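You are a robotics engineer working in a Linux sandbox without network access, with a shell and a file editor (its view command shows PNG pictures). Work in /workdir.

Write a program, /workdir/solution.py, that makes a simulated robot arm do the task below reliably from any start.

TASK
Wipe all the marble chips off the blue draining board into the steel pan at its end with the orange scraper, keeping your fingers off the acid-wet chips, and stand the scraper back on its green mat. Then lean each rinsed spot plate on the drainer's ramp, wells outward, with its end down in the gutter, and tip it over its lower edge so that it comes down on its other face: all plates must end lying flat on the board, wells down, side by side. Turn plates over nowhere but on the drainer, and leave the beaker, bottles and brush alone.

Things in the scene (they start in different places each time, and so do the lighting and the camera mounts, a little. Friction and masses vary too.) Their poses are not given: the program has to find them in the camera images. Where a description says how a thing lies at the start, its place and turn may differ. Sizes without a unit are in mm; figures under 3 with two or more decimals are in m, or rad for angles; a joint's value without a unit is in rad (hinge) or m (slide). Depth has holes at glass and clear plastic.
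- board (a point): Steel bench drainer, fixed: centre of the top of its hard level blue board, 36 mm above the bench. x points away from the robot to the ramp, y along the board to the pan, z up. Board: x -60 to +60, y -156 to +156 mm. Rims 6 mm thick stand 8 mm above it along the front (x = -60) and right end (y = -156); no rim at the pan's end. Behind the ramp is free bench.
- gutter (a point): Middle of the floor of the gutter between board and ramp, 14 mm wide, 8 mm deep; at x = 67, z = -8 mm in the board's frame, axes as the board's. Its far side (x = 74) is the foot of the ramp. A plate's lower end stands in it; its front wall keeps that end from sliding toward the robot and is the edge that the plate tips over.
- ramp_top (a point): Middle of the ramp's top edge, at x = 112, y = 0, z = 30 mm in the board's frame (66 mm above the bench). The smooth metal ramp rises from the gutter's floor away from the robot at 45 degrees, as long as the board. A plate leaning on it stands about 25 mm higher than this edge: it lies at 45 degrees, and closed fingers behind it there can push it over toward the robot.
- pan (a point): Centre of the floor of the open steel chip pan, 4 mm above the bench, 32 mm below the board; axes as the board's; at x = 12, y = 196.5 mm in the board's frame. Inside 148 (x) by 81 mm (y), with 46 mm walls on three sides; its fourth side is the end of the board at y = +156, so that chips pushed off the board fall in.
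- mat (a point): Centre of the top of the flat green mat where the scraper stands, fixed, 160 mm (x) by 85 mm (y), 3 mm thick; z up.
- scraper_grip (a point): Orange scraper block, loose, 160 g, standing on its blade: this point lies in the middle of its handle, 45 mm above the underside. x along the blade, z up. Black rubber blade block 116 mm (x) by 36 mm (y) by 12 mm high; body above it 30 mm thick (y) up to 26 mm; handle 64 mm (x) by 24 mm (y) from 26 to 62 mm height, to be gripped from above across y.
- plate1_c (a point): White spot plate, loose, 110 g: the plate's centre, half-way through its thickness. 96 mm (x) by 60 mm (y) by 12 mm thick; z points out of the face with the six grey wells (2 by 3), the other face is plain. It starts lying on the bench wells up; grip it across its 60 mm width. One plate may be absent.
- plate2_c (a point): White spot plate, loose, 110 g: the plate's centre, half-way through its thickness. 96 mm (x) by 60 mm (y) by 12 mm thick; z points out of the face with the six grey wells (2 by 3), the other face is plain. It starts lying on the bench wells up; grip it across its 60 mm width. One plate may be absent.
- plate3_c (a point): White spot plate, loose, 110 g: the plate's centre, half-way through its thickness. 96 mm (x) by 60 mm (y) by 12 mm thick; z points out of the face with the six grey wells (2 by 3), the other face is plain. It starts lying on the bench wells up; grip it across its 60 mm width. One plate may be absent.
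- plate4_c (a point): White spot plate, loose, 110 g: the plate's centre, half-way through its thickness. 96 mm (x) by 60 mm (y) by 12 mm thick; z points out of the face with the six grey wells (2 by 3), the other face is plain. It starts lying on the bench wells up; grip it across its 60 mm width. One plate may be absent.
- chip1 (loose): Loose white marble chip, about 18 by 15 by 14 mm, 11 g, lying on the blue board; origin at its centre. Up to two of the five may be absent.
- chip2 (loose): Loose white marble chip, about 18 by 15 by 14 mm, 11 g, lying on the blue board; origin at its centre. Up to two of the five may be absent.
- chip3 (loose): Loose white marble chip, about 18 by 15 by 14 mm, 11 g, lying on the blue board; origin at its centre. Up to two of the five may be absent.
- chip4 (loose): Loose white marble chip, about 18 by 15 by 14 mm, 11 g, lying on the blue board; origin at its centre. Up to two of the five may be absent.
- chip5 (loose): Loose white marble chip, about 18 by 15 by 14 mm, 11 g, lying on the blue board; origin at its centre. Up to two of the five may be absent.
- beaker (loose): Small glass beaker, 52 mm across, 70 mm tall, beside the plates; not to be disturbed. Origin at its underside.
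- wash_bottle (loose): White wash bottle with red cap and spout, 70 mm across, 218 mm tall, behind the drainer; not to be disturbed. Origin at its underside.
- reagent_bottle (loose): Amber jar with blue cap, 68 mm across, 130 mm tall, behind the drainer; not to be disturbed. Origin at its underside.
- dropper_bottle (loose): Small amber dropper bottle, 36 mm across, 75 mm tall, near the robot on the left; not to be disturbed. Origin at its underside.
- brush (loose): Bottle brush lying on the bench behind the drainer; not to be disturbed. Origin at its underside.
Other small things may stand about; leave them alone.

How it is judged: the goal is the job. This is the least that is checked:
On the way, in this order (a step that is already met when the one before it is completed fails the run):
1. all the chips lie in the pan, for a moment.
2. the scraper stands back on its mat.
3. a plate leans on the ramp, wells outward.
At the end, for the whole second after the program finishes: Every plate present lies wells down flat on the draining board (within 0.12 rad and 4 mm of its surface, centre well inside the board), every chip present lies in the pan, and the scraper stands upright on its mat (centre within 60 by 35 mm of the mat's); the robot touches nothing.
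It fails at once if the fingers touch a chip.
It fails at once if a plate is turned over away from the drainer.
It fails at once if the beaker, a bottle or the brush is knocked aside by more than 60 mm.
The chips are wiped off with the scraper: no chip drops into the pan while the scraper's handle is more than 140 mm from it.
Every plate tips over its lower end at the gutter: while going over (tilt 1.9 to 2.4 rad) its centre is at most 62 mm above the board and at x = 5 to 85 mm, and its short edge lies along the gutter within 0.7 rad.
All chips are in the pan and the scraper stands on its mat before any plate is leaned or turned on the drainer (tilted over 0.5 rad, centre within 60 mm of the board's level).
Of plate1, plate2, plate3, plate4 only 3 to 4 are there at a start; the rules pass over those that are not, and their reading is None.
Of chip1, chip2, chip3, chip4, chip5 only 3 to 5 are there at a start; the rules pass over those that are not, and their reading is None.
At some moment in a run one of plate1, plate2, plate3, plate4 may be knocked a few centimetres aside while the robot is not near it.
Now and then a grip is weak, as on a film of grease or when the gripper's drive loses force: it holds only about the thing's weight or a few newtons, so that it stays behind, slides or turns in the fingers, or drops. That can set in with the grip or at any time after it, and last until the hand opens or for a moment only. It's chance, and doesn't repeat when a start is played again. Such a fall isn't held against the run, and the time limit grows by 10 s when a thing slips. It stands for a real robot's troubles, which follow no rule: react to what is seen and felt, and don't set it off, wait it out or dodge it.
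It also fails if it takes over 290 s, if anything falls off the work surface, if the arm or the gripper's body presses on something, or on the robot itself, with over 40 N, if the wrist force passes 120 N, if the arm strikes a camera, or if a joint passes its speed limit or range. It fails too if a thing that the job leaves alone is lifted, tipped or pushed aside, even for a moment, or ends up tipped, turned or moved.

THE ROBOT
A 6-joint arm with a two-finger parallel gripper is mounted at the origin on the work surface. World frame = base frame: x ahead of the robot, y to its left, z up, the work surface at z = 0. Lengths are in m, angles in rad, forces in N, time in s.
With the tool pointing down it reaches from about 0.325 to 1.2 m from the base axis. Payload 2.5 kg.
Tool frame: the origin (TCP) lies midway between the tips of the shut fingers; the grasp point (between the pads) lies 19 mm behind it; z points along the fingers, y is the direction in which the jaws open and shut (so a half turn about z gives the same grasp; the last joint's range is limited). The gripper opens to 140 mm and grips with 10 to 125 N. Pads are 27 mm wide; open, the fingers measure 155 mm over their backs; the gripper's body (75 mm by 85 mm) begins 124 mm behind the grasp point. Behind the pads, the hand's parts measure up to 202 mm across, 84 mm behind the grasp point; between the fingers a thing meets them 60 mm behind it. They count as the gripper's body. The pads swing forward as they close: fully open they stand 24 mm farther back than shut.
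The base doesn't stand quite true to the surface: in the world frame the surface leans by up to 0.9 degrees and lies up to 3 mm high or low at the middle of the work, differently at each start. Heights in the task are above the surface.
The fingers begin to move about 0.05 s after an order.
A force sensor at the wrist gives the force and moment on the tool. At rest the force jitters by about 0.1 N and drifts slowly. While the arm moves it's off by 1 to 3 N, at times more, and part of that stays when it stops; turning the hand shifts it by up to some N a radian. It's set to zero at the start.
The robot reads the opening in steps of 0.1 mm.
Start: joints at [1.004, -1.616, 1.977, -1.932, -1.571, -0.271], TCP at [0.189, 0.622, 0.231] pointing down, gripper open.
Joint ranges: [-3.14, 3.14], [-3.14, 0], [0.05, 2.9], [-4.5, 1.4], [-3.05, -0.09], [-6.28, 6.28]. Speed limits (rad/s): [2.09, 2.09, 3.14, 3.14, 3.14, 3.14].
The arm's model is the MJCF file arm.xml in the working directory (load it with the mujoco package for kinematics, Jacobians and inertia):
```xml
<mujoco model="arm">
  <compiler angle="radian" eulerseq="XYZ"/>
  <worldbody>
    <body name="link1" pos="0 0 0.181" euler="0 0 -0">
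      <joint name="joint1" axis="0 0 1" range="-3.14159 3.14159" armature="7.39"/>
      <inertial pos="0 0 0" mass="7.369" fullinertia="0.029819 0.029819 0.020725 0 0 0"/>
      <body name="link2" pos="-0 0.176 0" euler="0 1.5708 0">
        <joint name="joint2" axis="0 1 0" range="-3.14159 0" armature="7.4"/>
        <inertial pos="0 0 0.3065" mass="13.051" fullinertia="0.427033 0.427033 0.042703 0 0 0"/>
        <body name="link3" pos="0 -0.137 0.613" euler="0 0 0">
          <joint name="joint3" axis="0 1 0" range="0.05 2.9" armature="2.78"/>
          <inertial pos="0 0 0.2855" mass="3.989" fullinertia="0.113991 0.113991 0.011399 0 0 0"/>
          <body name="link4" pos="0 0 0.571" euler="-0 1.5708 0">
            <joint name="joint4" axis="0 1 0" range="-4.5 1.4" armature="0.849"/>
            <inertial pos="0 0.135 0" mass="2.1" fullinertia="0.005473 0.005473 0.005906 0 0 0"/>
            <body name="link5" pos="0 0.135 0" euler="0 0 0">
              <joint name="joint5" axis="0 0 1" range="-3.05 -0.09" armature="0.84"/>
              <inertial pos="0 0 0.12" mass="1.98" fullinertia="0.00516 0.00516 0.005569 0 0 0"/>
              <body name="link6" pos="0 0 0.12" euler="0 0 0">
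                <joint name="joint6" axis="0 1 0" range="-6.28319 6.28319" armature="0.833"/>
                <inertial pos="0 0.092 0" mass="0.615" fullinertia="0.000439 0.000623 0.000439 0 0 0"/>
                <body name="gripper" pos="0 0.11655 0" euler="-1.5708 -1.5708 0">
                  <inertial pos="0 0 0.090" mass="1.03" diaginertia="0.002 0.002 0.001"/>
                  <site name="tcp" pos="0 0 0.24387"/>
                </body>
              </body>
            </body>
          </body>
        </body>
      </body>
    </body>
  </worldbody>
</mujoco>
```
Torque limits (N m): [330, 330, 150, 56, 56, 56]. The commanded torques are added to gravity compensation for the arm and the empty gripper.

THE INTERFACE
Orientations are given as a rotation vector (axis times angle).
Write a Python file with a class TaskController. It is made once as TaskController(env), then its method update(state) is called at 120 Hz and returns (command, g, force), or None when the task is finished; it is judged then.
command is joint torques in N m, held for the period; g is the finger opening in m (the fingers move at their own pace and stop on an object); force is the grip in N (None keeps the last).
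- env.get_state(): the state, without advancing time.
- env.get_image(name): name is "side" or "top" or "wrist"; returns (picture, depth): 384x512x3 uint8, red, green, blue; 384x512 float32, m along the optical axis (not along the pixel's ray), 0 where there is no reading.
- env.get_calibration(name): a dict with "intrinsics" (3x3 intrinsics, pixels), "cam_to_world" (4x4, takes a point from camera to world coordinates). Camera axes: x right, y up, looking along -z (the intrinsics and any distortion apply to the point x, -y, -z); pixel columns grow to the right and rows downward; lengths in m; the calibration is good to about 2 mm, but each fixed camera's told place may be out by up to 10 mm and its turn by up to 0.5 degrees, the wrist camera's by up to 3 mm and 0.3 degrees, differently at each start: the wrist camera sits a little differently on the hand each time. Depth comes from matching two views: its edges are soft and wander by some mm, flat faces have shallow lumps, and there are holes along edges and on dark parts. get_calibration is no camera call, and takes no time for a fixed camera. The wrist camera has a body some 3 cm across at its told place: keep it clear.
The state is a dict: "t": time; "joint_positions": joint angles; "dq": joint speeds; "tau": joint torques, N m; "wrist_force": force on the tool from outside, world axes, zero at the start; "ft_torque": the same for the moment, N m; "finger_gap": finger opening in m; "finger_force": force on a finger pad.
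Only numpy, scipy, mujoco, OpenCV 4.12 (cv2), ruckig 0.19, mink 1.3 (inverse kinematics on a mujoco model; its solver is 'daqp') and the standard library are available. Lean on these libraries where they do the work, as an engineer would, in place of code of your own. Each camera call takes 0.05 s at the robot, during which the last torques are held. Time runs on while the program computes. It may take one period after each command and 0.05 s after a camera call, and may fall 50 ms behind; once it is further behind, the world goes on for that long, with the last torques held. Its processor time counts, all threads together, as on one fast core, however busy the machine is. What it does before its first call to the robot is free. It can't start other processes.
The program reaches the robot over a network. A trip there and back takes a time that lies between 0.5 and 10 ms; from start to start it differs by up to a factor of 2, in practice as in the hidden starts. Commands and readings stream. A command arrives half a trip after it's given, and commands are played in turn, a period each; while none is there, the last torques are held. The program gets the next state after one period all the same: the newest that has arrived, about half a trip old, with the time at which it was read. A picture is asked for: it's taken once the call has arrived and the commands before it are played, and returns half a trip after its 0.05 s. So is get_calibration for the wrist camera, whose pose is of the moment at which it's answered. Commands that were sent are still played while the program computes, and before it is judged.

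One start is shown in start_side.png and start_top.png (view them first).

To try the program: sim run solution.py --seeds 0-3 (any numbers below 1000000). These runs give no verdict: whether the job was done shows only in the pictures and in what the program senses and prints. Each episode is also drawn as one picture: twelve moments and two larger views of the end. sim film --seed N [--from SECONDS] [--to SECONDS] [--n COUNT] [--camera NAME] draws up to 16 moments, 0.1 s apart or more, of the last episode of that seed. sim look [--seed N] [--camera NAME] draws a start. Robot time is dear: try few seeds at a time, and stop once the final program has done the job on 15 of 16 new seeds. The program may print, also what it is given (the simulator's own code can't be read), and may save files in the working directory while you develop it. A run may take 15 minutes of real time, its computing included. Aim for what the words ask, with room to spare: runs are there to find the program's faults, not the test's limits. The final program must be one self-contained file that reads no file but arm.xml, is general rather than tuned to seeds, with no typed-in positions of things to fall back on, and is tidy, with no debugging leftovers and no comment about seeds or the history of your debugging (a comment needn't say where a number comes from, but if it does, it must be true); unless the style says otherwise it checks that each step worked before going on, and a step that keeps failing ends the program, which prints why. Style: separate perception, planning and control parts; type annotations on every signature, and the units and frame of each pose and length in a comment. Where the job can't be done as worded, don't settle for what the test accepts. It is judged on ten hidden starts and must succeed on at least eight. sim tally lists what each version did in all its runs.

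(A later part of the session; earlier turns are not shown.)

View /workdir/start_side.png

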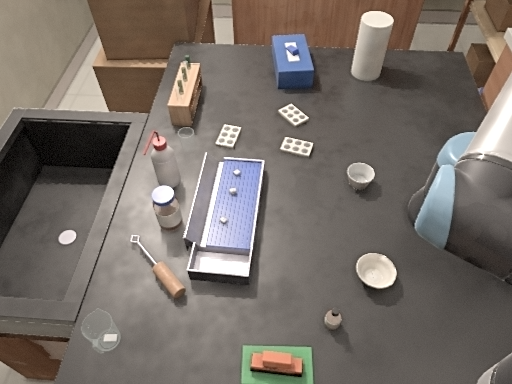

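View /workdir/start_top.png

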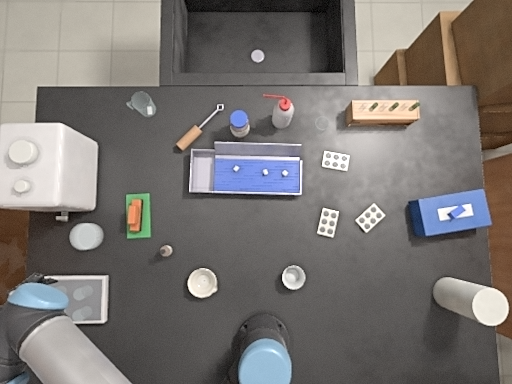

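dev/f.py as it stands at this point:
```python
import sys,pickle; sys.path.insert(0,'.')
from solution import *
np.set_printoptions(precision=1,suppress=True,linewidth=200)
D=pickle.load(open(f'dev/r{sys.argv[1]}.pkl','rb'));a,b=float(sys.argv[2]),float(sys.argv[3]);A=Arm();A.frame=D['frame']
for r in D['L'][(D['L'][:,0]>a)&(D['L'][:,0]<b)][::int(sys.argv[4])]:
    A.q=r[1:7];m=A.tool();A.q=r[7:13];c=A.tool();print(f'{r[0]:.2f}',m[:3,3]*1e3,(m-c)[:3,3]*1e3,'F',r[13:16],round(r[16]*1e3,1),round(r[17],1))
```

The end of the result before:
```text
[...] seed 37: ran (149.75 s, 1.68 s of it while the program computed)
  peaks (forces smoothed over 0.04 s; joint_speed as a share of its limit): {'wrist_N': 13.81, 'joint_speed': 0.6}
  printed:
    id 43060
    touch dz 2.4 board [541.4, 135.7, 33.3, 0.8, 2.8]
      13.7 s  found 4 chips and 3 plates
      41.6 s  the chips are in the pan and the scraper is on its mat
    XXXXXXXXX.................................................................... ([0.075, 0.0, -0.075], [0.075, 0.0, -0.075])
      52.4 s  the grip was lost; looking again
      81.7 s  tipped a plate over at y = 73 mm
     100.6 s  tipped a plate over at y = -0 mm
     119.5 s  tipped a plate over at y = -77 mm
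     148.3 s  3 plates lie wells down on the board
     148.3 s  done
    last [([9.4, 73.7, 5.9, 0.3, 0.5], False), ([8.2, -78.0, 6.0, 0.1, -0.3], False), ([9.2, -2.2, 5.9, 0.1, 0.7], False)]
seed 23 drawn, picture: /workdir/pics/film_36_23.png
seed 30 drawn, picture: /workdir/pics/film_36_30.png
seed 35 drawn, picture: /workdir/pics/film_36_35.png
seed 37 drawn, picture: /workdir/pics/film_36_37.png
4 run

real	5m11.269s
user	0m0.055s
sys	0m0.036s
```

```bash
cd /workdir; wc -l solution.py; grep -n "^def \|^class " solution.py | awk -F'[ (]' '{print $2}' | sort | uniq -d; python - <<'E'
import pickle,numpy as np,glob
np.set_printoptions(precision=3,suppress=True,linewidth=200)
for f in glob.glob('dev/r*.pkl'):
    L=pickle.load(open(f,'rb'))['L'];dt=np.diff(L[:,0]);v=abs(np.diff(L[:,7:13],axis=0)).max(1)*120;e=abs(L[:,1:7]-L[:,7:13]).max(1)
    print(f,'emax',e.max().round(4),L[e.argmax(),0],[(round(L[k,0],1),round(dt[k],2),round(v[k],2)) for k in np.where(dt>.12)[0]].__repr__().replace('np.float64',''),'moving stalls',[(float(round(L[k,0],1)),float(round(dt[k],3))) for k in np.where((dt>.02)&(v>.05))[0]][:8])
L=pickle.load(open('dev/r11367.pkl','rb'))['L'];e=abs(L[:,1:7]-L[:,7:13]).max(1);k=e.argmax()
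for r in L[k-6:k+40:2]: print(r[0].round(3),r[1:7]-r[7:13],r[13:16])
E
python dev/f.py 36621 24.5 27.2 10
```

```text
1579 solution.py
dev/r55380.pkl emax 0.0016 28.2417 [((3.2), (0.17), (0.0)), ((6.9), (0.13), (0.0))] moving stalls []
dev/r71063.pkl emax 0.0021 144.0833 [((3.1), (0.17), (0.0))] moving stalls []
dev/r16095.pkl emax 0.0026 65.3083 [((6.9), (0.12), (0.0))] moving stalls []
dev/r11367.pkl emax 0.2706 38.4583 [((0.4), (0.27), (0.0)), ((3.3), (0.13), (0.0)), ((8.8), (0.22), (0.0))] moving stalls []
dev/r36621.pkl emax 0.0019 8.9083 [((0.4), (0.21), (0.0)), ((3.0), (0.13), (0.0)), ((8.5), (0.19), (0.0))] moving stalls []
dev/r70901.pkl emax 0.0045 0.825 [((0.4), (0.37), (0.0)), ((3.4), (0.14), (0.0)), ((8.7), (0.12), (0.0))] moving stalls []
dev/r43367.pkl emax 0.0025 81.3917 [((6.7), (0.13), (0.0))] moving stalls []
dev/r20071.pkl emax 0.0042 92.6167 [((2.9), (0.14), (0.0)), ((4.2), (0.17), (0.0)), ((6.8), (0.13), (0.0)), ((7.0), (0.23), (0.0))] moving stalls []
dev/r5039.pkl emax 0.0032 7.55 [((0.4), (0.36), (0.0)), ((6.9), (0.17), (0.0)), ((7.2), (0.16), (0.0)), ((7.4), (0.12), (0.0))] moving stalls []
dev/r8609.pkl emax 0.0025 0.7 [((0.4), (0.23), (0.0)), ((6.6), (0.15), (0.0)), ((6.9), (0.22), (0.0))] moving stalls []
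dev/r41804.pkl emax 0.0016 71.0583 [((0.4), (0.2), (0.0)), ((2.8), (0.14), (0.0))] moving stalls []
dev/r55287.pkl emax 0.0027 7.2583 [((0.4), (0.28), (0.0)), ((6.7), (0.13), (0.0)), ((7.0), (0.26), (0.0)), ((150.6), (0.13), (0.0))] moving stalls []
dev/r98042.pkl emax 0.0129 0.9583 [((0.4), (0.5), (0.0)), ((6.7), (0.14), (0.0))] moving stalls []
dev/r43060.pkl emax 0.0067 0.875 [((0.4), (0.42), (0.0)), ((8.4), (0.18), (0.0)), ((8.7), (0.12), (0.0))] moving stalls []
38.192 [-0.041 -0.048  0.007 -0.049 -0.011 -0.007] [ 15.196   7.851 -16.341]
38.292 [-0.003 -0.073  0.048  0.045  0.055  0.019] [ 10.9   -32.408  43.662]
38.383 [ 0.053  0.001  0.047  0.118 -0.043 -0.041] [-17.504  44.127 -35.665]
38.458 [-0.076  0.035 -0.051 -0.091 -0.271 -0.238] [ 57.368 -54.957  15.182]
38.55 [-0.129 -0.01  -0.072 -0.112 -0.22  -0.144] [ -8.1   -35.639  21.604]
38.633 [ 0.01   0.006 -0.006 -0.016 -0.014 -0.042] [ 0.182  5.046 25.305]
38.7 [ 0.077  0.042  0.023 -0.028  0.009 -0.001] [  9.922  42.74  -27.177]
38.767 [ 0.021  0.008  0.     0.002  0.017 -0.002] [  1.485   9.86  -17.671]
38.783 [-0.001 -0.001 -0.013  0.022  0.037 -0.018] [ 10.119 -59.818  66.422]
38.85 [ 0.005  0.    -0.009 -0.019 -0.009  0.02 ] [30.319 -8.273  8.445]
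38.867 [ 0.013  0.004 -0.003 -0.031 -0.025  0.033] [ -2.199  25.205 -20.574]
38.933 [-0.006 -0.     0.001  0.018  0.017 -0.002] [-20.412   4.498 -11.618]
38.95 [-0.013 -0.002 -0.001  0.032  0.03  -0.014] [ -0.118 -15.477   8.555]
39.017 [ 0.006  0.003  0.006 -0.004 -0.004  0.014] [14.879  1.658  3.75 ]
39.083 [0.004 0.003 0.01  0.013 0.01  0.003] [ 4.005  8.826 -1.722]
39.1 [-0.004  0.001  0.009  0.029  0.025 -0.01 ] [ -5.952 -21.642  -3.656]
39.117 [-0.007 -0.     0.008  0.036  0.031 -0.016] [-5.895  2.665 -2.985]
39.133 [-0.009 -0.     0.007  0.037  0.032 -0.017] [ 0.271 -4.084 -0.131]
39.15 [-0.009 -0.     0.006  0.034  0.03  -0.016] [-1.693 -0.997 -1.02 ]
39.167 [-0.008 -0.     0.005  0.029  0.026 -0.013] [ 1.506 -1.15   0.288]
39.183 [-0.006  0.     0.005  0.023  0.021 -0.01 ] [-0.373 -0.195  0.072]
39.2 [-0.005  0.001  0.004  0.018  0.016 -0.006] [ 0.101 -0.56   1.627]
39.217 [-0.003  0.001  0.003  0.013  0.011 -0.003] [ 0.672 -0.045  2.116]
24.51 [   2.9 -139.7   39.4] [ 0. -0.  0.] F [ 0.1 -0.8 -1.8] 21.9 58.0
24.59 [   3.  -139.7   39.2] [0.  0.  0.1] F [-0.1 -1.  -1.8] 21.9 58.1
24.68 [   2.9 -139.7   39.4] [-0.1  0.   0. ] F [-0.1 -1.5 -2.4] 21.9 58.1
24.76 [   2.9 -139.7   40. ] [-0.  0. -0.] F [ 0.2 -1.1 -1.5] 21.9 58.1
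24.84 [   2.9 -139.7   40. ] [-0.   0.  -0.1] F [-0.  -1.2 -1.9] 21.9 58.1
24.93 [   2.9 -139.6   40.1] [ 0.  0. -0.] F [-0.1 -1.  -1.7] 21.9 58.1
25.01 [   3.  -139.3   40.1] [ 0. -0.  0.] F [ 0.2 -1.5 -2.1] 21.9 58.1
25.09 [   3.  -138.1   40.1] [ 0. -0. -0.] F [-0.6 -1.5 -2.2] 21.9 58.1
25.18 [   2.9 -136.2   40.1] [-0. -0. -0.] F [-0.1 -1.7 -1.6] 21.9 58.1
25.26 [   2.9 -133.9   40.1] [-0. -0. -0.] F [ 0.4 -1.5 -2. ] 21.9 58.1
25.34 [   3.  -131.7   40.1] [ 0. -0.  0.] F [ 0.1 -0.6 -2.1] 21.9 58.1
25.43 [   3.  -130.    40.1] [0. 0. 0.] F [-0.4 -0.6 -1.8] 21.9 58.1
25.51 [   2.9 -129.2   40.1] [ 0. -0.  0.] F [-0.2 -1.1 -2. ] 21.9 58.1
25.59 [   3.  -129.    40.1] [ 0. -0.  0.] F [ 0.2 -1.  -1.8] 21.9 58.1
25.68 [   3.  -128.9   40.1] [ 0.  0. -0.] F [ 0.4 -1.5 -1.4] 21.9 58.1
25.76 [   2.9 -129.    40. ] [-0.   0.  -0.1] F [-0.3 -1.3 -1.6] 21.9 58.1
25.84 [   2.9 -129.5   40.1] [-0.  0. -0.] F [-0.2 -1.1 -1.9] 21.9 58.1
25.93 [   2.9 -130.8   40.1] [-0.  0.  0.] F [-0.4 -0.8 -1.5] 21.9 58.1
26.01 [   3.  -132.4   40.1] [ 0.  -0.1  0. ] F [-0.3 -2.  -2.1] 21.9 58.1
26.09 [   3.  -133.8   40.1] [ 0.  -0.   0.1] F [-0.3 -1.9 -1.8] 21.9 58.1
26.18 [   3.  -134.7   40.1] [ 0. -0.  0.] F [-0.4 -1.4 -1.8] 21.9 58.1
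26.26 [   2.9 -134.9   40.1] [-0.  0. -0.] F [-0.3 -1.3 -1.6] 21.9 58.1
26.34 [   3.  -134.9   40.1] [ 0.  0. -0.] F [-0.1 -0.8 -1.9] 21.9 58.1
26.43 [   2.9 -134.9   40. ] [-0.  0. -0.] F [-0.2 -1.  -1.2] 21.9 58.1
26.51 [   2.9 -134.9   39.3] [-0.  0. -0.] F [-0.3 -0.5 -0.9] 21.9 58.1
26.59 [   3.1 -135.    38.3] [ 0.  -0.  -0.1] F [-4.4  0.9  7.3] 21.9 59.0
26.68 [   3.2 -135.    38.5] [ 0.1 -0.   0.2] F [-2.2 -0.3  1.9] 21.9 58.6
26.76 [   3.1 -135.    38.6] [0.  0.  0.3] F [-1.8 -0.4  2.3] 21.9 58.6
26.84 [   3.1 -135.    38.6] [ 0.  -0.   0.3] F [-2.5 -0.1  3.2] 21.9 58.6
26.93 [   3.1 -135.1   38.3] [ 0. -0. -0.] F [-3.7 -0.   5.4] 21.9 58.8
27.01 [   3.1 -135.    38.5] [0.  0.  0.1] F [-2.1 -0.3  1.7] 21.9 58.6
27.09 [   3.  -135.    39.4] [-0.1  0.  -0.1] F [-0.4 -1.3 -2.2] 21.9 58.2
27.18 [   3.  -135.    42.5] [-0.1  0.  -0.3] F [-0.5 -1.4 -2.8] 21.9 58.2
```

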